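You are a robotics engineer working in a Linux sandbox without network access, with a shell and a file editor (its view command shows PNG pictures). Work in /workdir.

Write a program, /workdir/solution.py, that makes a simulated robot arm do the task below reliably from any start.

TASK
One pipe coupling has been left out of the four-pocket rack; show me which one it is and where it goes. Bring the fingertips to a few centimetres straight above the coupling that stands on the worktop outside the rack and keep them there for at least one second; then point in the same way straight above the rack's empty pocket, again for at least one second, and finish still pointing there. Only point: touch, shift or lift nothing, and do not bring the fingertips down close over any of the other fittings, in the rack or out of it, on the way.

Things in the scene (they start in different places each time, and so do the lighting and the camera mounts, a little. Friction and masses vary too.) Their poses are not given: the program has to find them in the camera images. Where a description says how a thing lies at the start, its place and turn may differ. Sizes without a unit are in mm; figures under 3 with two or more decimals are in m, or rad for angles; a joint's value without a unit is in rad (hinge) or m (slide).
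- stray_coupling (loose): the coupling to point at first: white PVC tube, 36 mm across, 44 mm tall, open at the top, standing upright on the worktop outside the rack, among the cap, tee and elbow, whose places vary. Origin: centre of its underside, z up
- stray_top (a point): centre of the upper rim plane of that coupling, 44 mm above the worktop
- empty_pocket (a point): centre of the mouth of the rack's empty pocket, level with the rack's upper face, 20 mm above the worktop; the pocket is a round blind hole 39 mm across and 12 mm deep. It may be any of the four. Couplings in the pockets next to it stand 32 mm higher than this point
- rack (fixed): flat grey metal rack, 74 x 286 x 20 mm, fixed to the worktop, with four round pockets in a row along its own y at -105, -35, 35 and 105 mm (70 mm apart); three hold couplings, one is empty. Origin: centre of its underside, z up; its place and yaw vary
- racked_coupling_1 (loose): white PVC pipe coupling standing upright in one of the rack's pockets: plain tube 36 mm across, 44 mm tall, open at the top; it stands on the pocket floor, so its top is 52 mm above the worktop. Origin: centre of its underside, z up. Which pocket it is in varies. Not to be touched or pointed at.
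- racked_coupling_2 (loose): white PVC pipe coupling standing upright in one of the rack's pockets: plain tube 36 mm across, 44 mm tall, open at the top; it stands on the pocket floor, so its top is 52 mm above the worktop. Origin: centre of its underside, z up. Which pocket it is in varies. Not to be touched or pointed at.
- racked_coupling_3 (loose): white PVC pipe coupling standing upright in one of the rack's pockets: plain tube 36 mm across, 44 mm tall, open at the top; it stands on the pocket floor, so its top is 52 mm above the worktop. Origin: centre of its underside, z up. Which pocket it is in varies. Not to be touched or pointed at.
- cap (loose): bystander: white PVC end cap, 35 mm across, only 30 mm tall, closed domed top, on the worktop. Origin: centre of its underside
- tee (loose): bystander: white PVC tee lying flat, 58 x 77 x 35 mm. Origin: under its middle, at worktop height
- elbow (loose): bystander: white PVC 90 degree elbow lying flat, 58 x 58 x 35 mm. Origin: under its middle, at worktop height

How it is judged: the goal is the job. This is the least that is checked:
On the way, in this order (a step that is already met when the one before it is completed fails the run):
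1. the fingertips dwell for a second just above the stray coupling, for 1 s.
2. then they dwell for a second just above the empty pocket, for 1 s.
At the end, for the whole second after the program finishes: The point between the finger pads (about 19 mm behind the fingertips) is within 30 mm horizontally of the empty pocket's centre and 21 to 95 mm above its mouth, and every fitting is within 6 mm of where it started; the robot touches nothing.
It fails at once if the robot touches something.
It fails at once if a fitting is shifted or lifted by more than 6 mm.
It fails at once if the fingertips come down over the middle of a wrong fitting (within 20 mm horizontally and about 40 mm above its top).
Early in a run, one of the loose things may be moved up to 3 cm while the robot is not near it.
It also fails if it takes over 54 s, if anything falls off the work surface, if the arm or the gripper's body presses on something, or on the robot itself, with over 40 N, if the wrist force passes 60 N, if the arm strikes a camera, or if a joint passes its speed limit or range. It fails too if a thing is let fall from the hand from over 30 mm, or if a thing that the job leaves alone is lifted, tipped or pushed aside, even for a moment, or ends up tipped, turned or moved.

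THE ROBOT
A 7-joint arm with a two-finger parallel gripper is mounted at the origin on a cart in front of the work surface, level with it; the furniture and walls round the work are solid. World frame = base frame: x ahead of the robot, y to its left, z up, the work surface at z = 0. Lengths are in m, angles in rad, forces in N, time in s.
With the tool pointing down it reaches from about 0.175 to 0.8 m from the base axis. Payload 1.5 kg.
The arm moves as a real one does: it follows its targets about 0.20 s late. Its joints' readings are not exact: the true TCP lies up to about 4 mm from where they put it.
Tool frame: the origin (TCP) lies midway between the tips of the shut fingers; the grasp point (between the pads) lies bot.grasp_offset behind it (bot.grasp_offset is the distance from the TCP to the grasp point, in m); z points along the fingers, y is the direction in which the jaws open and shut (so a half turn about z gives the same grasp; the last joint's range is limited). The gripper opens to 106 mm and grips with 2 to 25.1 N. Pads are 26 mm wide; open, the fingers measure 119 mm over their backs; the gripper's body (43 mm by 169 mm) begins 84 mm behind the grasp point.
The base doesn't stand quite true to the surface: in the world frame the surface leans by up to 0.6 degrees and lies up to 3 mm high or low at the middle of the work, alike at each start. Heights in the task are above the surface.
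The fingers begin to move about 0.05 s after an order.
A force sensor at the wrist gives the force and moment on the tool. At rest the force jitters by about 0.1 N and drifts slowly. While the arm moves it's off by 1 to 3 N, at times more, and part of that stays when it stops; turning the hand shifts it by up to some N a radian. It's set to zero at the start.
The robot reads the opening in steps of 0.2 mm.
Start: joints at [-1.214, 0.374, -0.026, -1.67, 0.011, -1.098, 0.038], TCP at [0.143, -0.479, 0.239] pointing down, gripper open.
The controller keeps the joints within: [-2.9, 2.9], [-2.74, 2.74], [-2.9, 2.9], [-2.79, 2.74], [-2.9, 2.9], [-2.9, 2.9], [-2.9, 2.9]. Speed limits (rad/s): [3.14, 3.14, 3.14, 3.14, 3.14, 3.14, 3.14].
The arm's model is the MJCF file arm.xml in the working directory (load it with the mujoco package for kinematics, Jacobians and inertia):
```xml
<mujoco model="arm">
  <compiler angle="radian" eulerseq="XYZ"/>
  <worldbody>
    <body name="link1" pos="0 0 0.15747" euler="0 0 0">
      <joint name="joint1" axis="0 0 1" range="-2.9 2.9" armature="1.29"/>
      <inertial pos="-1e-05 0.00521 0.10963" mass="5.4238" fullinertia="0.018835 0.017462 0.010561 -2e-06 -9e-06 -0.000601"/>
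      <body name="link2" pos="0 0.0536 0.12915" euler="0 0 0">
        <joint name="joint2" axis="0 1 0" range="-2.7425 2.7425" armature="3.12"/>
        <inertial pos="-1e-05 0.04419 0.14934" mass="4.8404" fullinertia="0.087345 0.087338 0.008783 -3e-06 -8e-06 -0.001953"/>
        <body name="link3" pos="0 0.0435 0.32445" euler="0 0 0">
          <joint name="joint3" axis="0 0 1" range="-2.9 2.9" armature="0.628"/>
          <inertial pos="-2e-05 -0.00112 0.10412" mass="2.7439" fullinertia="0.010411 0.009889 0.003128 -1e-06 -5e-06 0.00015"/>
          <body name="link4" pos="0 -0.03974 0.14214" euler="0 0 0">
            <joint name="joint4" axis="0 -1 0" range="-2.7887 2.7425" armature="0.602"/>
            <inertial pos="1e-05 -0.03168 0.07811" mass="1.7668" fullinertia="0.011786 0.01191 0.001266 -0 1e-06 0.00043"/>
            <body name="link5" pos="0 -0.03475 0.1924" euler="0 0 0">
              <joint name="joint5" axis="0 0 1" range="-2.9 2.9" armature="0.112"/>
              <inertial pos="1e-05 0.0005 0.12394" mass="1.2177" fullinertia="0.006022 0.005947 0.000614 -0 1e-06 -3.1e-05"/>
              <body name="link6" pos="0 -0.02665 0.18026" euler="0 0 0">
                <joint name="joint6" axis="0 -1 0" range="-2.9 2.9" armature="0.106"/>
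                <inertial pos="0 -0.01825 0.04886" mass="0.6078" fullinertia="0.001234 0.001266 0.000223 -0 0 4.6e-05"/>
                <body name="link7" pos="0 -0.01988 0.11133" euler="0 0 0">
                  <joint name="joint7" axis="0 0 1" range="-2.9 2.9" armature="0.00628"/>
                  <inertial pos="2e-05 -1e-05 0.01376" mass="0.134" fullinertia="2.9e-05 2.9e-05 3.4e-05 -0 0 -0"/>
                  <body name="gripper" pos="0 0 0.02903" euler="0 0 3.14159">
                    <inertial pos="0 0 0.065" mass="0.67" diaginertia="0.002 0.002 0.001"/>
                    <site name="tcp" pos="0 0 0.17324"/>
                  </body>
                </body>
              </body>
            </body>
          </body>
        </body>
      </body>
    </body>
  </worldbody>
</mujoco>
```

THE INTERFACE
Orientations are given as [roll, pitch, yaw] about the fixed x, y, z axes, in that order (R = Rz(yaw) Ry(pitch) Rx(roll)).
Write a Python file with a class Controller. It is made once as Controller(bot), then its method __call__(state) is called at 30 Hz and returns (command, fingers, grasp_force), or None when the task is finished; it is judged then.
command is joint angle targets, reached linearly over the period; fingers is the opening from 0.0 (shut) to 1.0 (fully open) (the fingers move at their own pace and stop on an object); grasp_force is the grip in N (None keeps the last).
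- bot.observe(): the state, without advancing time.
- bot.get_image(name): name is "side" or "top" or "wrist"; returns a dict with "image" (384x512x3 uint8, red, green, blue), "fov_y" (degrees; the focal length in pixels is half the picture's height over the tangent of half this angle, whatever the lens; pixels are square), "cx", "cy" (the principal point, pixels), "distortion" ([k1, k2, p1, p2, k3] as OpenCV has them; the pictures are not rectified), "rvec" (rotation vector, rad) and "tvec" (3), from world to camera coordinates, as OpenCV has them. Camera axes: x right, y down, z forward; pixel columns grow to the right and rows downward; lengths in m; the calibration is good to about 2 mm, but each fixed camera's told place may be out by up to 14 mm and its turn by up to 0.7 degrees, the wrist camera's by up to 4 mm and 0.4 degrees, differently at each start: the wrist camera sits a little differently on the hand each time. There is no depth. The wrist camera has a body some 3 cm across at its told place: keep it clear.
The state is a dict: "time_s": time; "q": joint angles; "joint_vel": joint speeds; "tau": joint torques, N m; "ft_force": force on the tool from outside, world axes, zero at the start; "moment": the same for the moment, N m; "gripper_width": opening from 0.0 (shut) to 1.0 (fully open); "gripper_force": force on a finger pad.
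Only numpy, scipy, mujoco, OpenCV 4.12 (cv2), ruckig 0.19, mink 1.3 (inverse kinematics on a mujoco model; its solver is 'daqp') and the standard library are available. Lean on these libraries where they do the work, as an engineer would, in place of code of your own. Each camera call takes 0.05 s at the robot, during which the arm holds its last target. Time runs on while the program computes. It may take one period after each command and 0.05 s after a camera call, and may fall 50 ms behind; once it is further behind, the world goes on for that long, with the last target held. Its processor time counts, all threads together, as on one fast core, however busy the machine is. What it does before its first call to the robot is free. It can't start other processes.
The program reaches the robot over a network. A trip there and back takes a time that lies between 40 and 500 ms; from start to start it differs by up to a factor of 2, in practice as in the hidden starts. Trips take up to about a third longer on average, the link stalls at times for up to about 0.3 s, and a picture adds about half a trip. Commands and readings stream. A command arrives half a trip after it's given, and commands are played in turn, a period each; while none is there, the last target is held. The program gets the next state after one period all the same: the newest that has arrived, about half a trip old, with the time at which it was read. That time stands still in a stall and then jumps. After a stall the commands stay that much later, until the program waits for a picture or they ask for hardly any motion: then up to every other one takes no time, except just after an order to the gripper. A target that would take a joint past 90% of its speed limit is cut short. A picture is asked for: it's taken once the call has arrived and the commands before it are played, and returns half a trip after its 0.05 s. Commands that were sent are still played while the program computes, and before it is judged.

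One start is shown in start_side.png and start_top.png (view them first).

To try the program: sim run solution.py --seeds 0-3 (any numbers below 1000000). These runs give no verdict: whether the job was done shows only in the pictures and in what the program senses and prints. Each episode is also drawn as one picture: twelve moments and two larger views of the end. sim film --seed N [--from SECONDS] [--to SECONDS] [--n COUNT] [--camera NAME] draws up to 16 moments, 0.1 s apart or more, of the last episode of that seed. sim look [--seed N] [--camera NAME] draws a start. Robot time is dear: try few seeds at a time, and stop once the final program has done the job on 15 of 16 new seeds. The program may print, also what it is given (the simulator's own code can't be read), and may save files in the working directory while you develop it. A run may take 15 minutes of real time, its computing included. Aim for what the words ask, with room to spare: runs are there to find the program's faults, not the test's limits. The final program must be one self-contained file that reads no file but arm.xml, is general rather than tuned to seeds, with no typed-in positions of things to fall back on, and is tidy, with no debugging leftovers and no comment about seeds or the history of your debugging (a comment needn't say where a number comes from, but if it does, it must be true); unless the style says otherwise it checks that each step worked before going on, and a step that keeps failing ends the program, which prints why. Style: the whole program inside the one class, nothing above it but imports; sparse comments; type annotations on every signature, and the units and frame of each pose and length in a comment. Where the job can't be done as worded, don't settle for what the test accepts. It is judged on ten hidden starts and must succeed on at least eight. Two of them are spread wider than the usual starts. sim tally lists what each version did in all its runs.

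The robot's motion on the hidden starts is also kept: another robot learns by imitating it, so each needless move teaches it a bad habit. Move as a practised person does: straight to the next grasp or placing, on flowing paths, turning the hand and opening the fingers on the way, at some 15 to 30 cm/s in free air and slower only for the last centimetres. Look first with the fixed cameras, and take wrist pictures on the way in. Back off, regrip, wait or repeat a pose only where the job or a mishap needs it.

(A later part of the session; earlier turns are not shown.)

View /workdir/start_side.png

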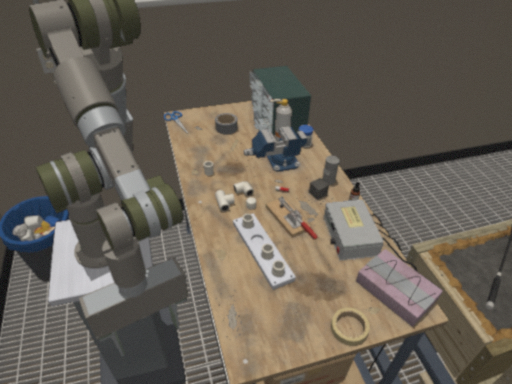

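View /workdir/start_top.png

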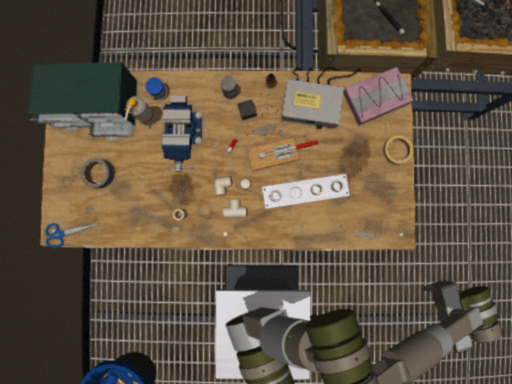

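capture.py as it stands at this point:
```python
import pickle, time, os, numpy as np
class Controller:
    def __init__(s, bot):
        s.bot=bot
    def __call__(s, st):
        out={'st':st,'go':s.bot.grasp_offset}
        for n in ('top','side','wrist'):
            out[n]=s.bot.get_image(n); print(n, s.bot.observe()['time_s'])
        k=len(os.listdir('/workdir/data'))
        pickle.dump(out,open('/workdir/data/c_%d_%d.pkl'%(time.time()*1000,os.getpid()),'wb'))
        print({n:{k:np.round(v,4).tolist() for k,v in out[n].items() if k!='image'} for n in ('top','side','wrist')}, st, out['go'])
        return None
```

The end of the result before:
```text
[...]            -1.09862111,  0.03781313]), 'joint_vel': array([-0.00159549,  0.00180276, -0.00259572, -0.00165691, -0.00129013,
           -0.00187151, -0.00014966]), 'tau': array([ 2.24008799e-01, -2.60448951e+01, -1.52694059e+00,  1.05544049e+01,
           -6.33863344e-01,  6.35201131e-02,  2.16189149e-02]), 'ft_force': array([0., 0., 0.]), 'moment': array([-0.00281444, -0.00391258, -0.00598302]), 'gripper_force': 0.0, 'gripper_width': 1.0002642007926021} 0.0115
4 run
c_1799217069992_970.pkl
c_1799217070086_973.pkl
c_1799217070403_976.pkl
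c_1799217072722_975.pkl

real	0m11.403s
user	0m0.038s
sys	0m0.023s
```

```bash
cd /workdir; sed -i '/print/d;' capture.py; python - <<'E'
s=open('/workdir/capture.py').read()
s=s.replace("'wrist'):\n","'wrist'):\n            out[n]=s.bot.get_image(n)\n",1)
open('/workdir/capture.py','w').write(s)
E
sim run capture.py --seeds 4-19 | tail -3; cat > ortho.py <<'E'
import pickle,glob,cv2,numpy as np
def K(c):
    f=192/np.tan(np.radians(c['fov_y'])/2); return np.array([[f,0,c['cx']],[0,f,c['cy']],[0,0,1]])
def ortho(c,z,res=0.002,x=(0.2,0.75),y=(-0.5,0.5)):
    X,Y=np.meshgrid(np.arange(x[1],x[0],-res),np.arange(y[1],y[0],-res),indexing='ij')
    P=np.stack([X,Y,0*X+z],-1).reshape(-1,3)
    uv=cv2.projectPoints(P,np.array(c['rvec']),np.array(c['tvec']),K(c),np.array(c['distortion']))[0].reshape(*X.shape,2).astype('f4')
    return cv2.remap(c['image'],uv[...,0],uv[...,1],cv2.INTER_CUBIC)
if __name__=='__main__':
    D=[pickle.load(open(f,'rb')) for f in sorted(glob.glob('data/c_*'))]
    T=[ortho(d['top'],0.02) for d in D]
    cv2.imwrite('pics/m.png',np.vstack([np.hstack(T[i:i+4]) for i in range(0,20,4)])[...,::-1])
E
python ortho.py
```

View /workdir/pics/m.png

```text
seed 19: ran (1.99 s)
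  peaks (forces smoothed over 0.04 s; joint_speed as a share of its limit): {'wrist_N': 0.08, 'joint_speed': 0.0}
16 run
```

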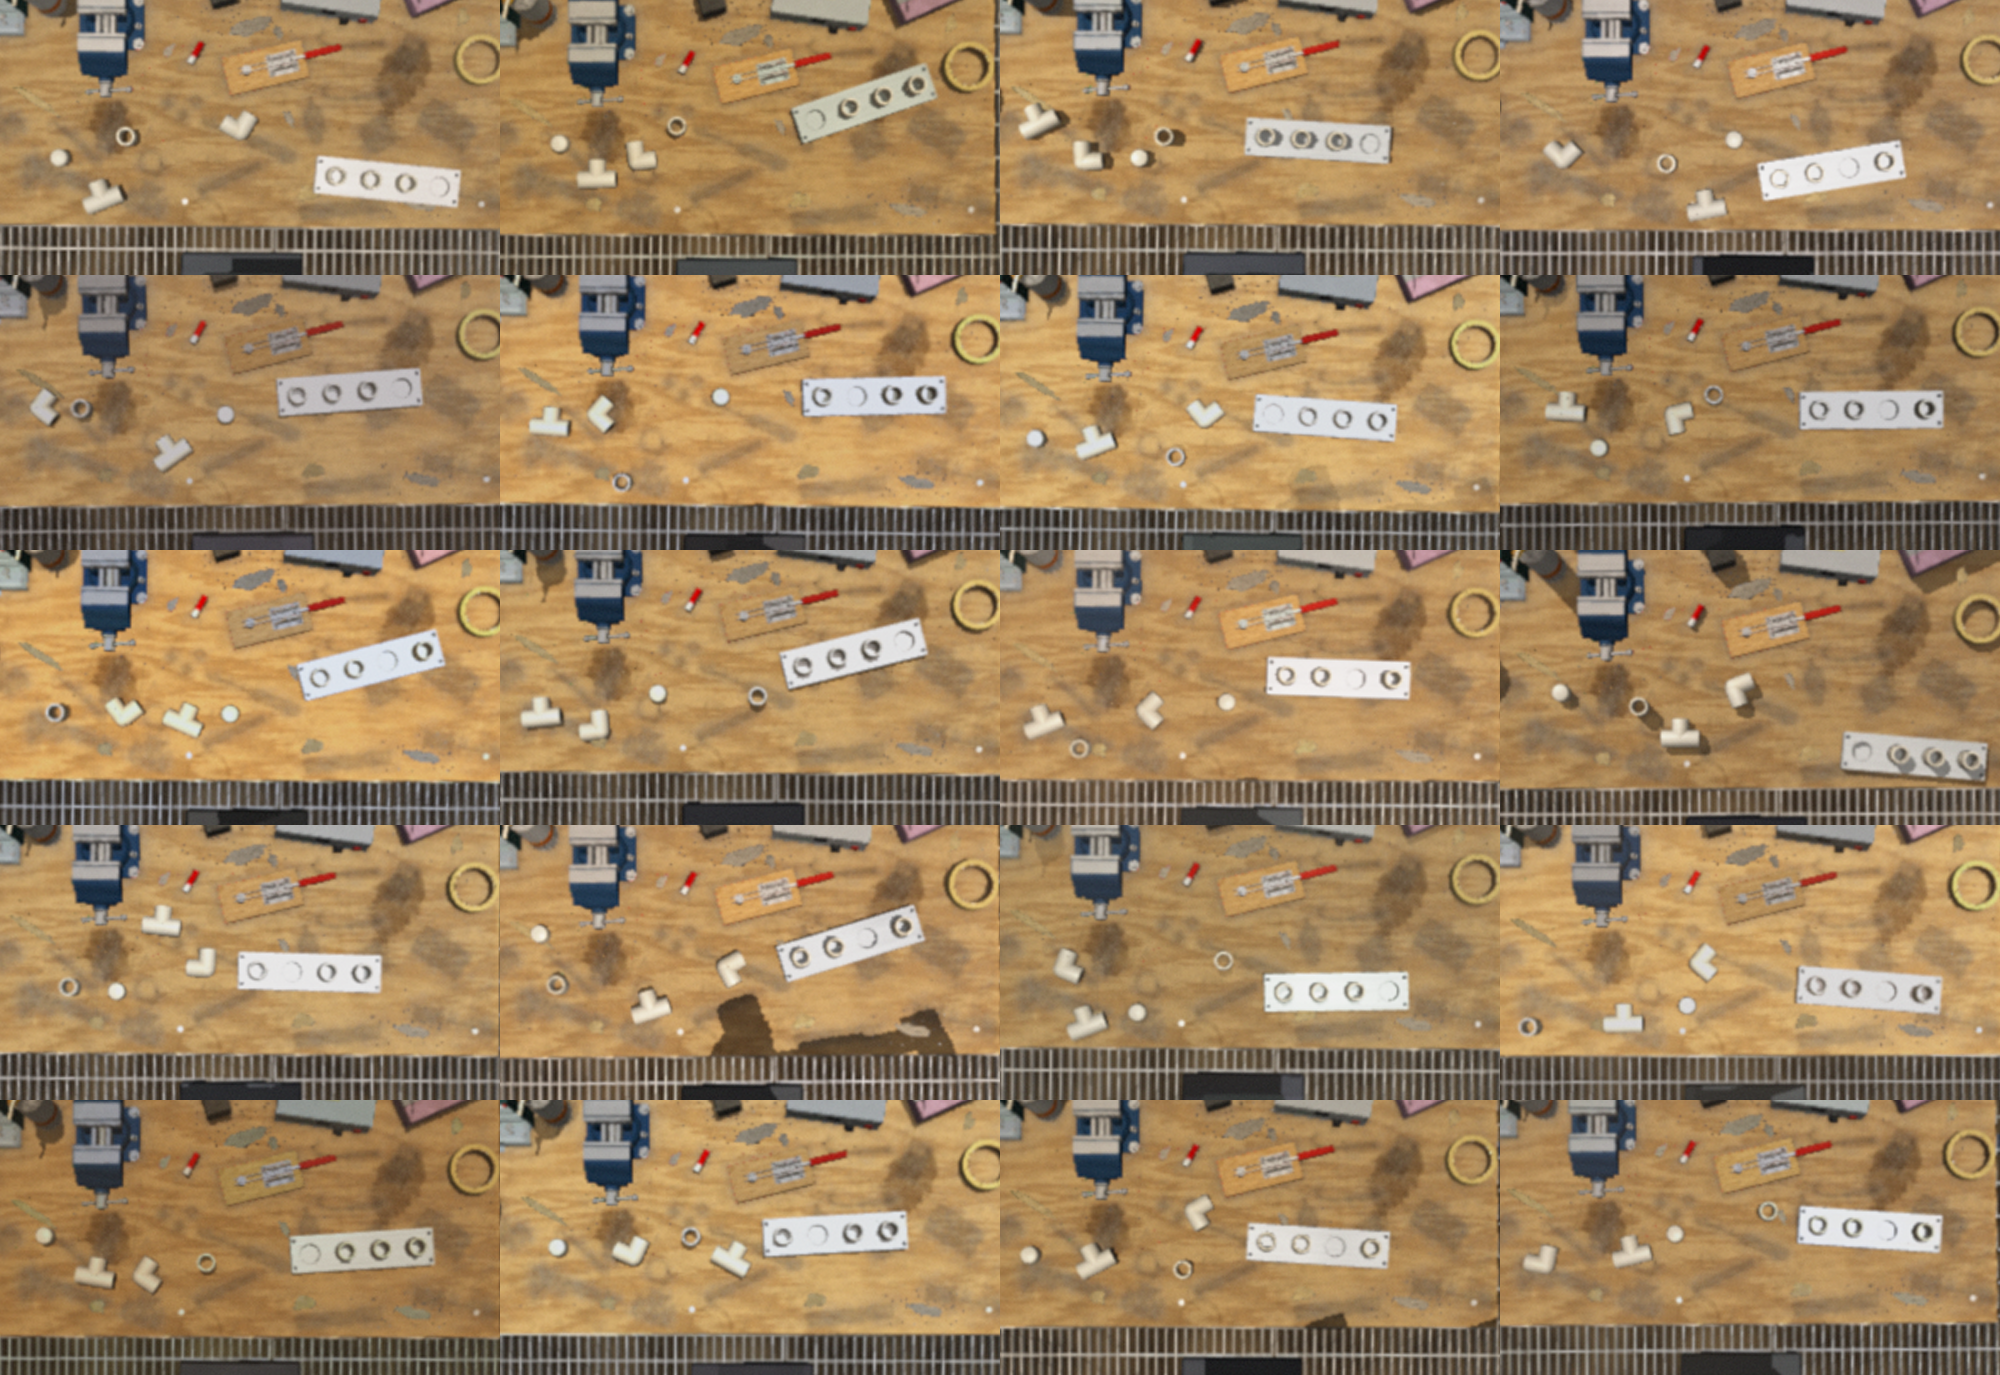

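```bash
cd /workdir; cat > geo.py <<'E'
import pickle,glob,cv2,numpy as np,mujoco
from ortho import *
np.set_printoptions(precision=4,suppress=True)
D=[pickle.load(open(f,'rb')) for f in sorted(glob.glob('data/c_*'))]
m=mujoco.MjModel.from_xml_path('arm.xml');d=mujoco.MjData(m)
for x in D[:3]:
    d.qpos[:]=x['st']['q'];mujoco.mj_kinematics(m,d)
    p=d.site_xpos[0];R=d.site_xmat[0].reshape(3,3)
    print(p,R)
    for n in ('top','side','wrist'):
        Rc=cv2.Rodrigues(np.array(x[n]['rvec']))[0];C=-Rc.T@x[n]['tvec'];print(n,C)
    print('cam in tool',R.T@(C-p),'\n',R.T@Rc.T)
T=[cv2.resize(x['side']['image'][130:340,165:365],None,fx=2.4,fy=2.4,interpolation=cv2.INTER_CUBIC) for x in D[8:20]]
cv2.imwrite('pics/m.png',np.vstack([np.hstack(T[i:i+4]) for i in range(0,12,4)])[...,::-1])
T=[x['wrist']['image'] for x in D[8:20]]
cv2.imwrite('pics/m2.png',np.vstack([np.hstack(T[i:i+4]) for i in range(0,12,4)])[...,::-1])
E
python geo.py
```

View /workdir/pics/m.png

View /workdir/pics/m2.png

```text
[ 0.1438 -0.4788  0.2384] [[ 0.2858 -0.9583  0.0018]
 [-0.9583 -0.2858  0.0011]
 [-0.0005 -0.002  -1.    ]]
top [0.4091 0.0461 1.4524]
side [ 0.2075 -0.9094  0.9339]
wrist [ 0.1448 -0.5619  0.3908]
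cam in tool [ 0.0799  0.0225 -0.1525] 
 [[-0.0004 -0.9559 -0.2938]
 [ 1.     -0.0003 -0.0003]
 [ 0.0002 -0.2938  0.9559]]
[ 0.1438 -0.4788  0.2383] [[ 0.2859 -0.9583  0.0018]
 [-0.9583 -0.2859  0.0011]
 [-0.0005 -0.002  -1.    ]]
top [0.3989 0.0384 1.4417]
side [ 0.2255 -0.9052  0.9579]
wrist [ 0.1448 -0.5619  0.3908]
cam in tool [ 0.0799  0.0225 -0.1525] 
 [[-0.0004 -0.9559 -0.2938]
 [ 1.     -0.0003 -0.0004]
 [ 0.0002 -0.2938  0.9559]]
[ 0.1438 -0.4788  0.2383] [[ 0.2859 -0.9583  0.0018]
 [-0.9583 -0.2859  0.001 ]
 [-0.0005 -0.002  -1.    ]]
top [0.3925 0.0272 1.4796]
side [ 0.2328 -0.9053  0.9543]
wrist [ 0.1447 -0.5619  0.3908]
cam in tool [ 0.0798  0.0226 -0.1525] 
 [[-0.0006 -0.9559 -0.2938]
 [ 1.     -0.0005 -0.0004]
 [ 0.0002 -0.2938  0.9559]]
```

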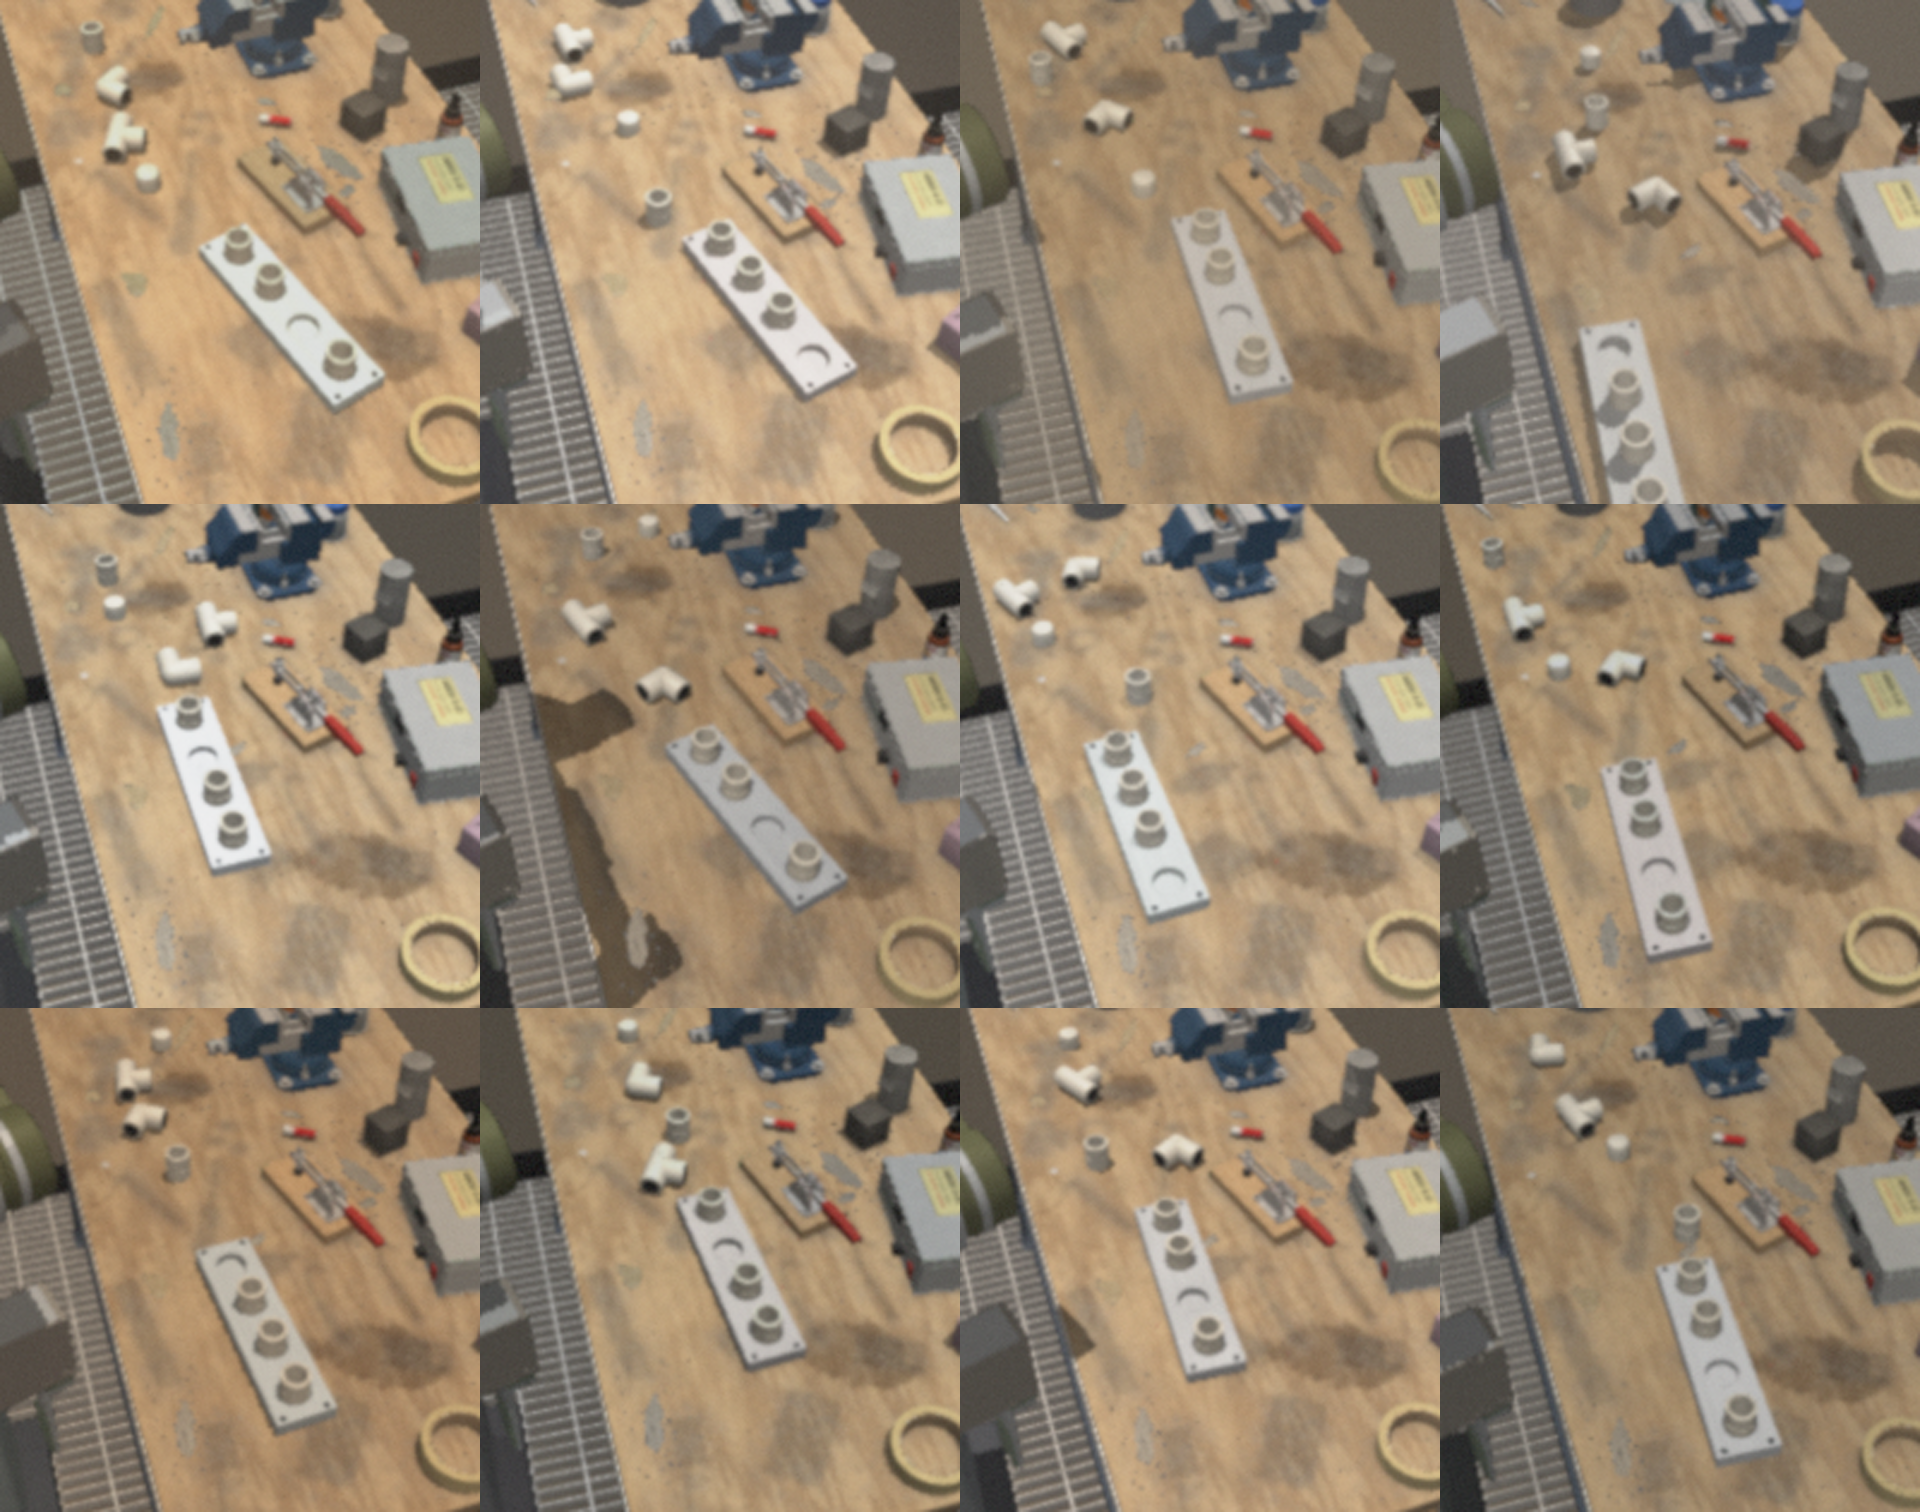

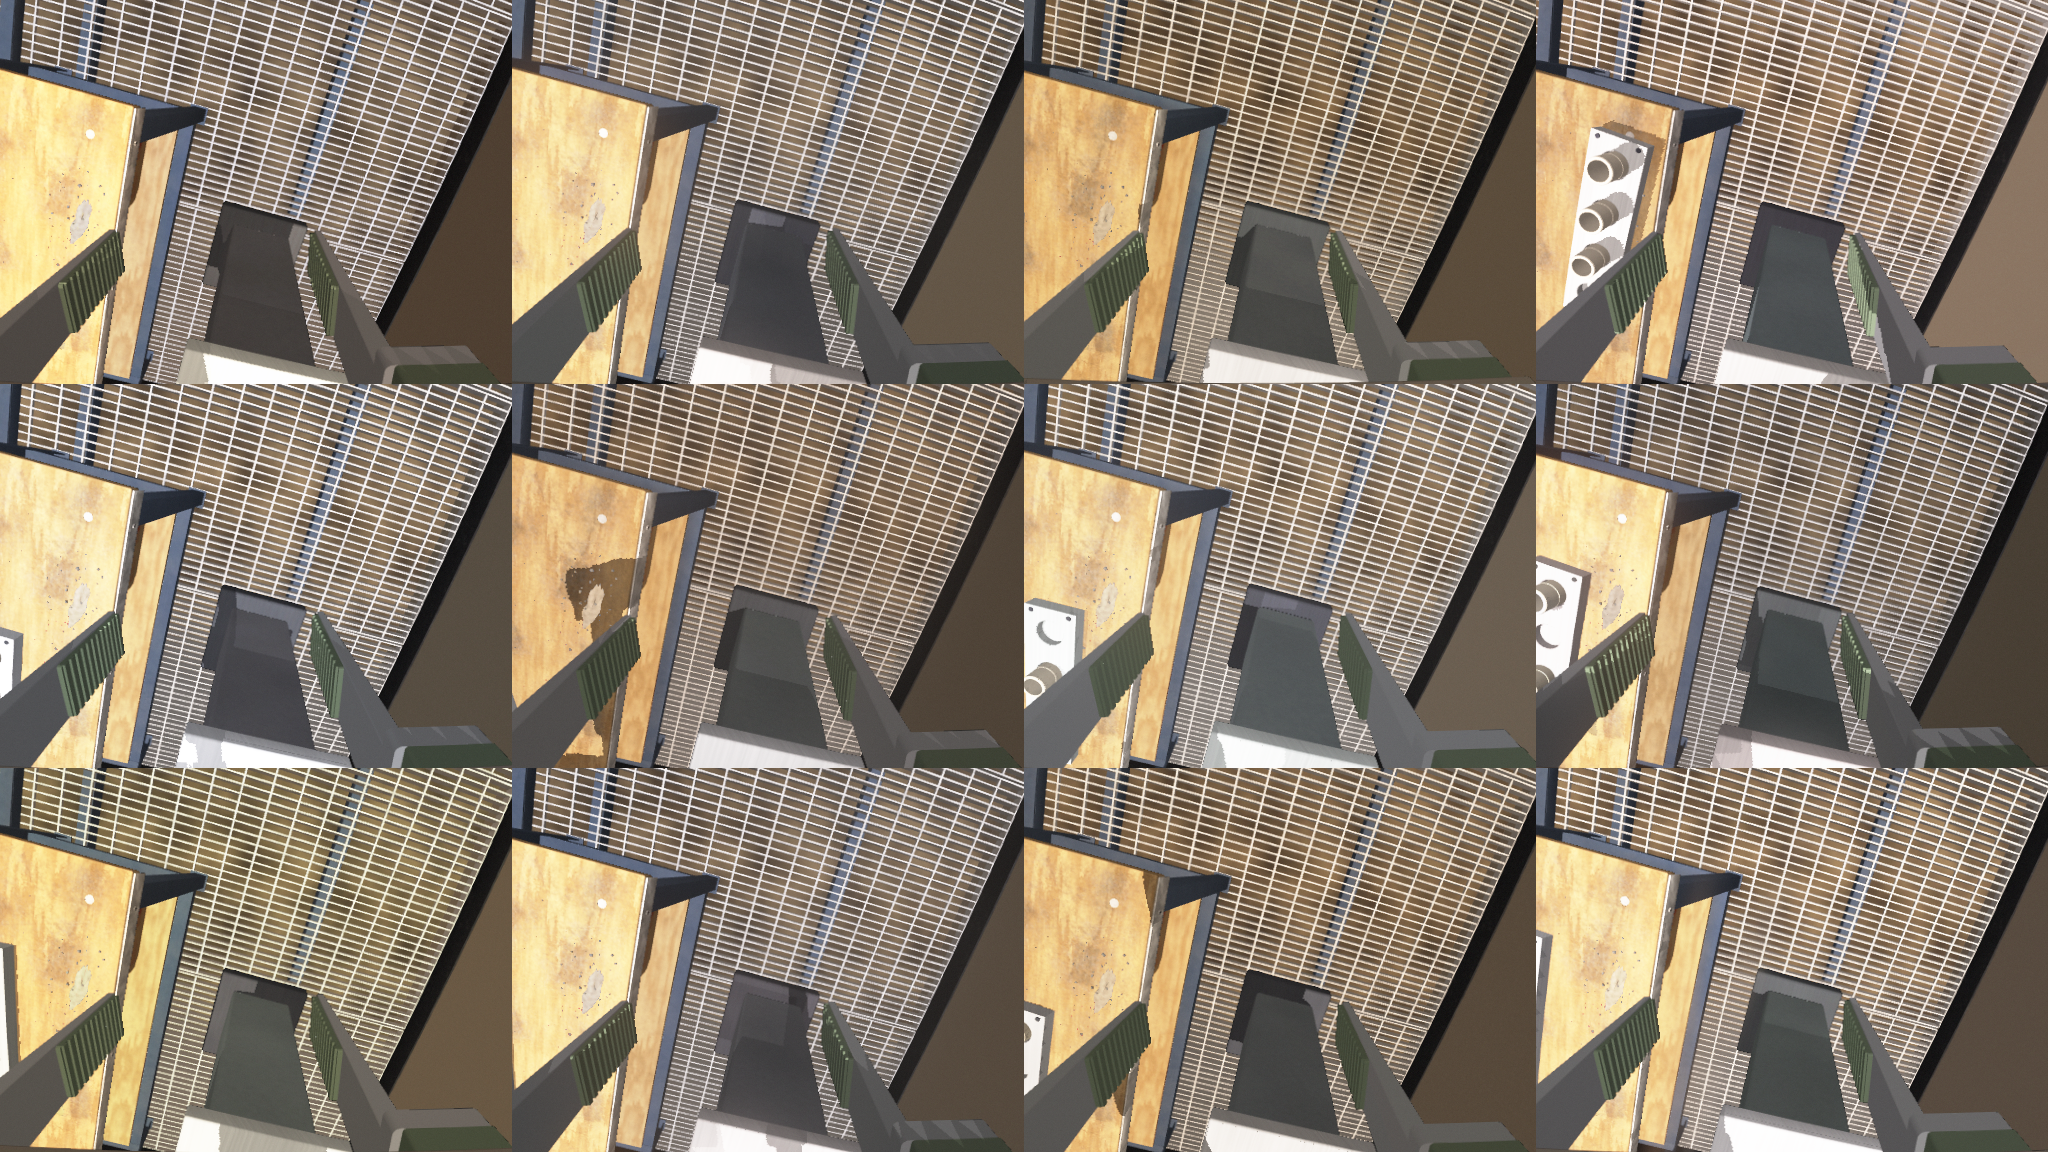

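```bash
cd /workdir; cat > geo2.py <<'E'
import pickle,glob,cv2,numpy as np
from ortho import *
D=[pickle.load(open(f,'rb')) for f in sorted(glob.glob('data/c_*'))]
x=D[5]
rows=[]
for z in (0.0,0.1,0.15,0.22):
    r=[]
    for n in ('top','side'):
        o=ortho(x[n],z,0.0015,(0.4,0.95),(0.1,0.85))
        for gx in np.arange(0.4,0.95,0.1): cv2.line(o,(0,int((0.95-gx)/.0015)),(500,int((0.95-gx)/.0015)),(0,255,0),1)
        for gy in np.arange(0.1,0.85,0.1): cv2.line(o,(int((0.85-gy)/.0015),0),(int((0.85-gy)/.0015),500),(0,255,0),1)
        r.append(o)
    rows.append(np.vstack(r))
cv2.imwrite('pics/m.png',np.hstack(rows)[...,::-1])
E
python geo2.py
cat > proto.py <<'E'
import pickle,glob,cv2,numpy as np,time
from ortho import *
D=[pickle.load(open(f,'rb')) for f in sorted(glob.glob('data/c_*'))]
T=[]
for x in D[2:18:2]:
    o=ortho(x['top'],0.044,0.002,(0.2,0.75),(-0.5,0.5)).astype('f4')+4
    ch=np.log(o[...,2]/o[...,0]); b=np.log(o[...,2])
    T.append(np.hstack([np.clip((ch+1.1)*200,0,255),np.clip((b-3.6)*125,0,255)]).astype('u1'))
cv2.imwrite('pics/m2.png',np.vstack([np.hstack(T[i:i+2]) for i in range(0,8,2)]))
E
python proto.py
```

View /workdir/pics/m.png

View /workdir/pics/m2.png

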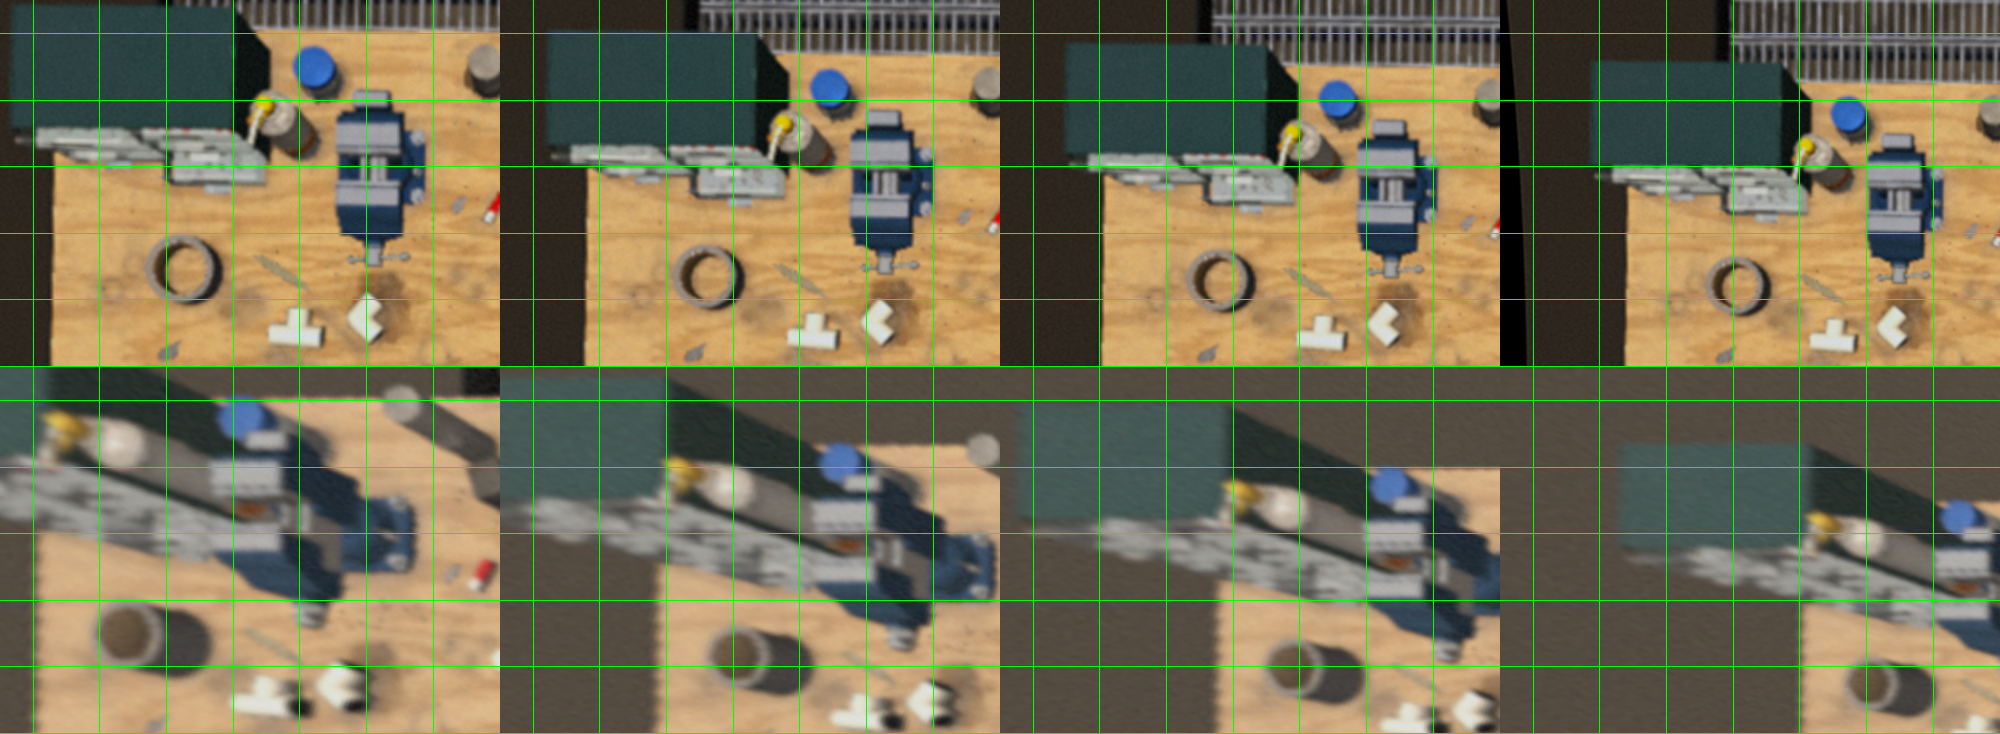

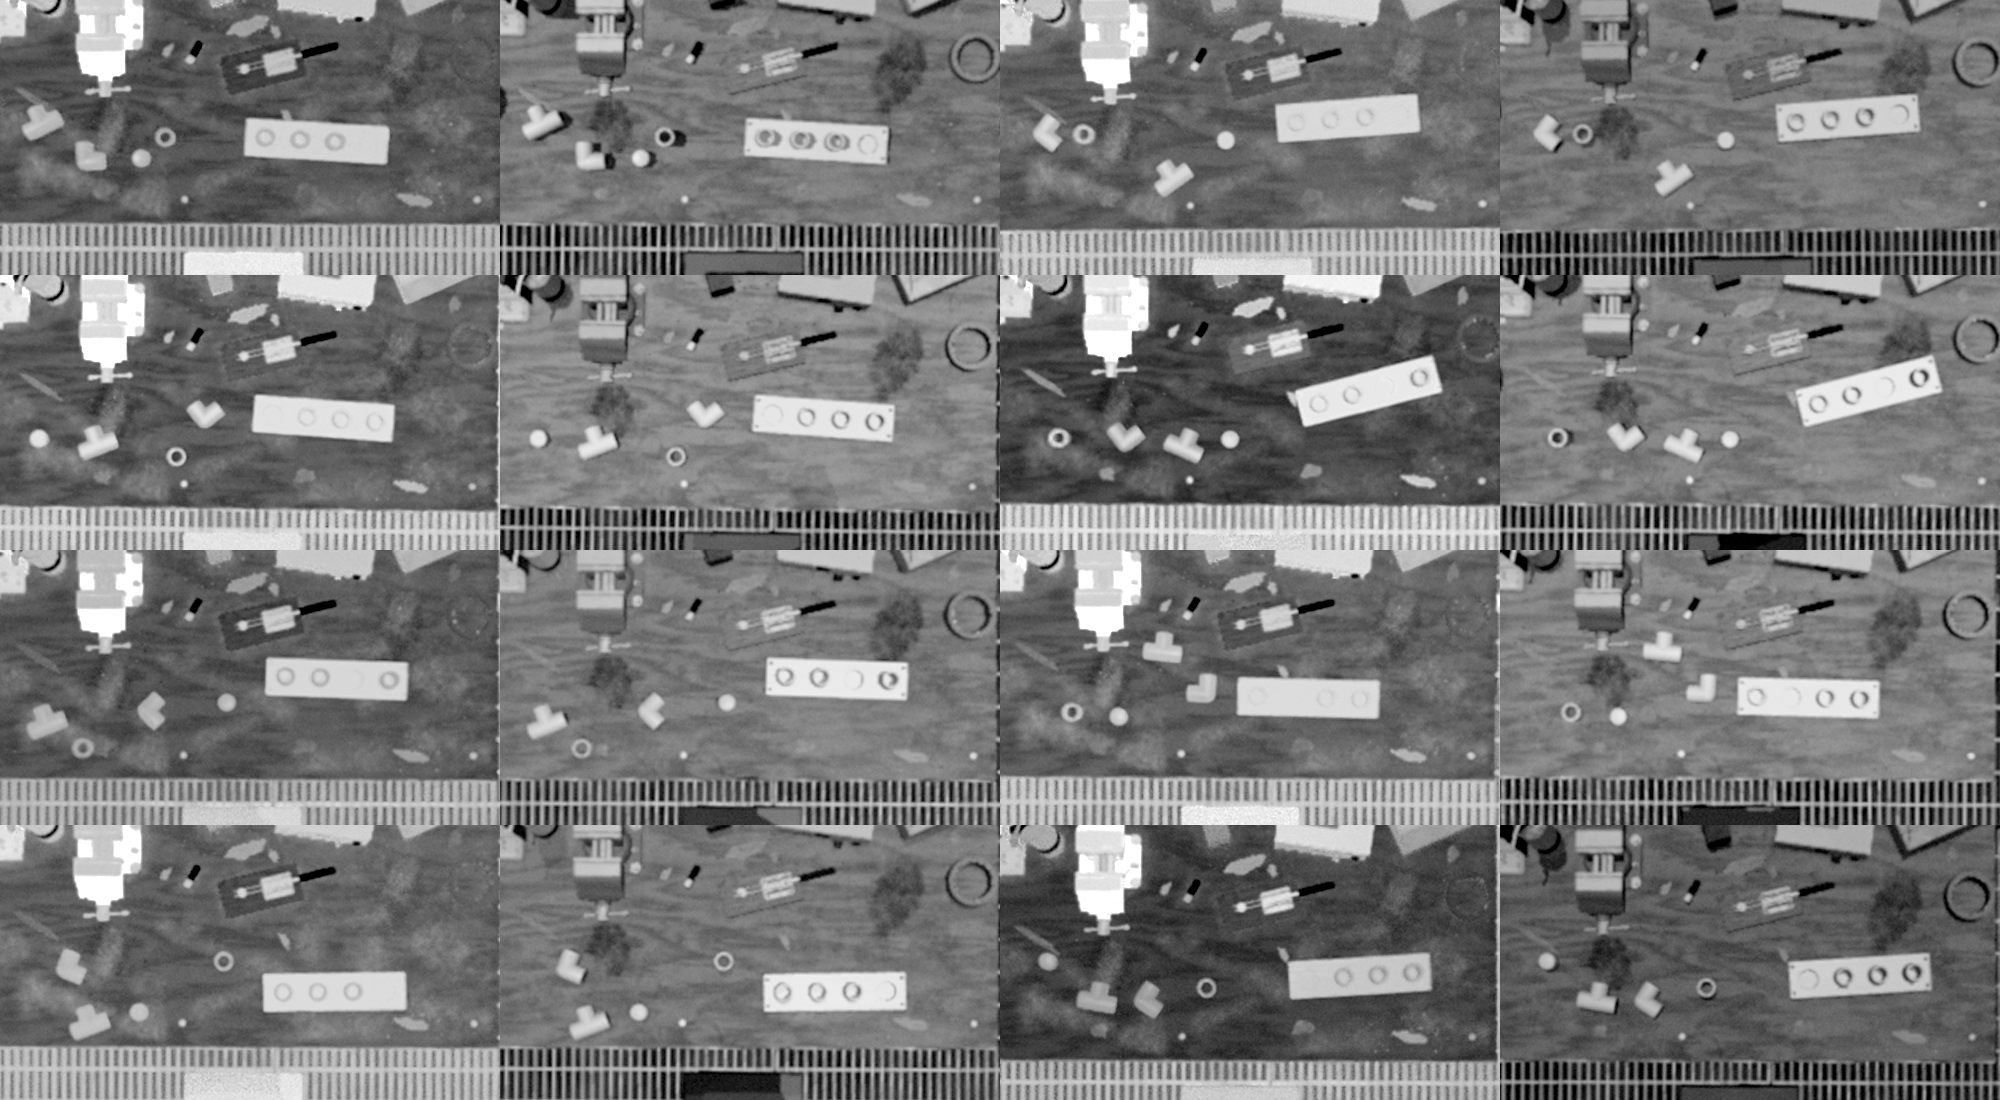

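```bash
cd /workdir; cat > solution.py <<'E'
from typing import Any, Generator, Optional

import cv2
import mink
import mujoco
import numpy as np
import ruckig
from scipy.interpolate import BSpline
from scipy.spatial.transform import Rotation


class Controller:
    """Points at the stray coupling, then at the rack's empty pocket.

    The fixed cameras pick both targets; a wrist picture on the way in aims at each, and
    another, taken while pointing, checks the aim. Unless noted, positions and lengths
    are in m in the world frame, angles in rad (yaw about world z) and times in s.
    A rack pose is [x, y, yaw of its row of pockets].
    """

    Command = tuple[np.ndarray, float, Optional[float]]
    Steps = Generator[Command, None, Any]

    PERIOD = 1 / 30  # s
    # Heights above the worktop, m
    STRAY_TOP = 0.044
    RACK_TOP = 0.020
    RACKED_TOP = 0.052
    TRAVEL_HEIGHT = 0.155
    # Sizes, m
    RIM_RADIUS = 0.016  # to the middle of a coupling's wall
    RACK_HALF = (0.143, 0.037)  # along and across the row
    POCKETS = (-0.105, -0.035, 0.035, 0.105)  # along the row, from the rack's centre
    REACH = (0.2, 0.8)  # from the base axis
    # Motion
    HOVER = 0.035  # m, fingertips above the thing pointed at
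    LEAD_IN = 0.04  # m, horizontal distance left to go at the wrist picture
    BASE_CLEARANCE = 0.33  # m from the base axis, halfway along a crossing
    HAND_YAW = -0.5  # rad, tool x axis: keeps hand and camera short of the bench's back
    CROSS_SPEED = 0.28  # m/s
    LOOK_SPEED = 0.06  # m/s
    DESCENT_SPEED = 0.16  # m/s
    DWELL = 1.2  # s
    # Checks
    AIM_TOLERANCE = 0.008  # m, horizontal
    ARRIVAL_TOLERANCE = 0.004  # m
    FORCE_LIMIT = 15.0  # N
    RIM_SCORE = 0.08
    TRIES = 3

    class Failure(Exception):
        """A step that could not be made to work."""

    def __init__(self, bot: Any) -> None:
        self.bot = bot
        model = mujoco.MjModel.from_xml_path("arm.xml")
        self.planned = mink.Configuration(model)
        self.measured = mink.Configuration(model)
        self.tool_task = mink.FrameTask("tcp", "site", 1.0, 0.3, lm_damping=1e-3)
        self.elbow_task = mink.PostureTask(model, cost=[0, 0, 0.02, 0, 0, 0, 0])
        self.limits = [mink.ConfigurationLimit(model)]
        self.state = bot.observe()
        self.planned.update(self.state["q"])
        self.elbow_task.set_target_from_configuration(self.planned)
        start = self.planned.get_transform_frame_to_world("tcp", "site").as_matrix()
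        self.position = start[:3, 3]  # commanded TCP
        self.yaw = float(np.arctan2(start[1, 0], start[0, 0]))  # commanded tool x axis
        self.steps = self.job()

    def __call__(self, state: dict) -> Optional[Command]:
        self.state = state
        try:
            if np.linalg.norm(state["ft_force"]) > self.FORCE_LIMIT:
                raise self.Failure("the hand has met something")
            return next(self.steps, None)
        except self.Failure as failure:
            print(f"Stopped: {failure}.")
            return None

    # ---- The job ----

    def job(self) -> Steps:
        top = self.bot.get_image("top")
        side = self.bot.get_image("side")
        rack = self.find_rack(top)
        pockets = self.rank_pockets(top, rack)
        strays = self.rank_strays(top, rack)
        yield from self.point("the stray coupling", strays, self.STRAY_TOP, self.sight_stray)
        yield from self.point("the empty pocket", pockets, self.RACK_TOP, self.sight_stray)

E
cat > p2.py <<'E'
import pickle,glob,cv2,numpy as np,time
from scipy.optimize import minimize
from ortho import K
D=[pickle.load(open(f,'rb')) for f in sorted(glob.glob('data/c_*'))]
def proj(c,P):
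    R=cv2.Rodrigues(np.array(c['rvec']))[0];p=P@R.T+c['tvec'];x=p[...,:2]/p[...,2:];r2=(x*x).sum(-1,keepdims=True)
    k=K(c);return (x*(1+c['distortion'][0]*r2)*k[0,0]+k[:2,2]).astype('f4')
def plan(c,ctr,half,z,res):
    a=[np.arange(-round(h/res),round(h/res)+1)*res+m for m,h in zip(ctr,half)]
    X,Y=np.meshgrid(*a,indexing='ij');P=np.stack([X,Y,0*X+z],-1);uv=proj(c,P)
    return P[...,:2],np.log(cv2.remap(c['image'],uv,None,cv2.INTER_CUBIC).astype('f4')+4)
def ring(I,res,gap):
    out=[];h,w=I.shape
    for a in np.arange(16)*np.pi/8:
        s=[cv2.warpAffine(I,np.array([[1,0,-r*np.sin(a)/res],[0,1,-r*np.cos(a)/res]]),(w,h),borderMode=1) for r in (0.015-gap,0.015,0.015+gap)]
        out.append(s[1]-np.maximum(s[0],s[2]))
    return np.sort(out,0)[:10].mean(0)
for x in D:
    t=time.time()
    xy,L=plan(x['top'],(0.5,0),(0.3,0.7),0.044,0.002)
    S=ring(2*L[...,2]-L[...,0],0.002,0.010)
    o=[]
    for k in range(4):
        i=np.unravel_index(S.argmax(),S.shape);o.append((xy[i].round(3).tolist(),round(float(S[i]),2)));S[np.linalg.norm(xy-xy[i],axis=-1)<0.03]=-1
    print(o,round(time.time()-t,2))
E
python p2.py
```

```text
[([0.476, 0.246], 1.17), ([0.318, 0.698], 0.51), ([0.232, -0.67], 0.1), ([0.734, 0.608], 0.08)] 0.23
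[([0.498, 0.146], 0.91), ([0.356, -0.676], 0.11), ([0.55, -0.674], 0.1), ([0.644, -0.48], 0.1)] 0.17
[([0.476, 0.172], 0.88), ([0.318, 0.7], 0.29), ([0.288, -0.04], 0.08), ([0.286, -0.466], 0.08)] 0.17
[([0.424, 0.166], 0.91), ([0.33, 0.682], 0.34), ([0.72, 0.596], 0.09), ([0.656, -0.564], 0.07)] 0.16
[([0.482, 0.336], 0.9), ([0.326, 0.686], 0.48), ([0.258, -0.056], 0.12), ([0.654, -0.6], 0.07)] 0.16
[([0.336, 0.254], 0.99), ([0.31, 0.69], 0.4), ([0.252, -0.062], 0.17), ([0.638, -0.68], 0.12)] 0.16
[([0.388, 0.148], 1.0), ([0.304, 0.694], 0.39), ([0.634, -0.67], 0.12), ([0.714, 0.606], 0.11)] 0.17
[([0.51, 0.072], 1.04), ([0.306, 0.69], 0.44), ([0.664, -0.672], 0.13), ([0.376, -0.672], 0.12)] 0.15
[([0.426, 0.386], 1.07), ([0.332, 0.69], 0.44), ([0.684, 0.224], 0.09), ([0.606, -0.062], 0.08)] 0.17
[([0.458, -0.014], 0.98), ([0.322, 0.7], 0.5), ([0.654, -0.682], 0.13), ([0.266, -0.06], 0.11)] 0.18
[([0.354, 0.336], 0.69), ([0.306, 0.7], 0.38), ([0.646, -0.672], 0.11), ([0.722, 0.614], 0.08)] 0.17
[([0.438, 0.22], 1.01), ([0.286, 0.692], 0.39), ([0.63, -0.676], 0.11), ([0.238, -0.066], 0.09)] 0.19
[([0.426, 0.358], 0.75), ([0.644, -0.674], 0.11), ([0.684, 0.238], 0.08), ([0.65, 0.522], 0.08)] 0.17
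[([0.43, 0.382], 0.73), ([0.648, -0.668], 0.15), ([0.274, -0.058], 0.13), ([0.492, -0.668], 0.07)] 0.18
[([0.478, 0.054], 0.92), ([0.666, -0.678], 0.09), ([0.276, -0.04], 0.08), ([0.404, -0.674], 0.07)] 0.18
[([0.348, 0.438], 0.9), ([0.302, 0.7], 0.33), ([0.646, -0.676], 0.16), ([0.276, -0.042], 0.1)] 0.18
[([0.426, 0.088], 0.96), ([0.294, 0.7], 0.36), ([0.636, -0.664], 0.14), ([0.248, -0.052], 0.11)] 0.19
[([0.476, 0.118], 1.04), ([0.322, 0.682], 0.38), ([0.246, -0.078], 0.15), ([0.64, -0.544], 0.14)] 0.16
[([0.41, 0.134], 0.9), ([0.312, 0.7], 0.44), ([0.282, -0.056], 0.16), ([0.648, 0.52], 0.09)] 0.15
[([0.526, -0.036], 0.81), ([0.266, -0.032], 0.1), ([0.728, 0.624], 0.08), ([0.66, -0.668], 0.08)] 0.18
```

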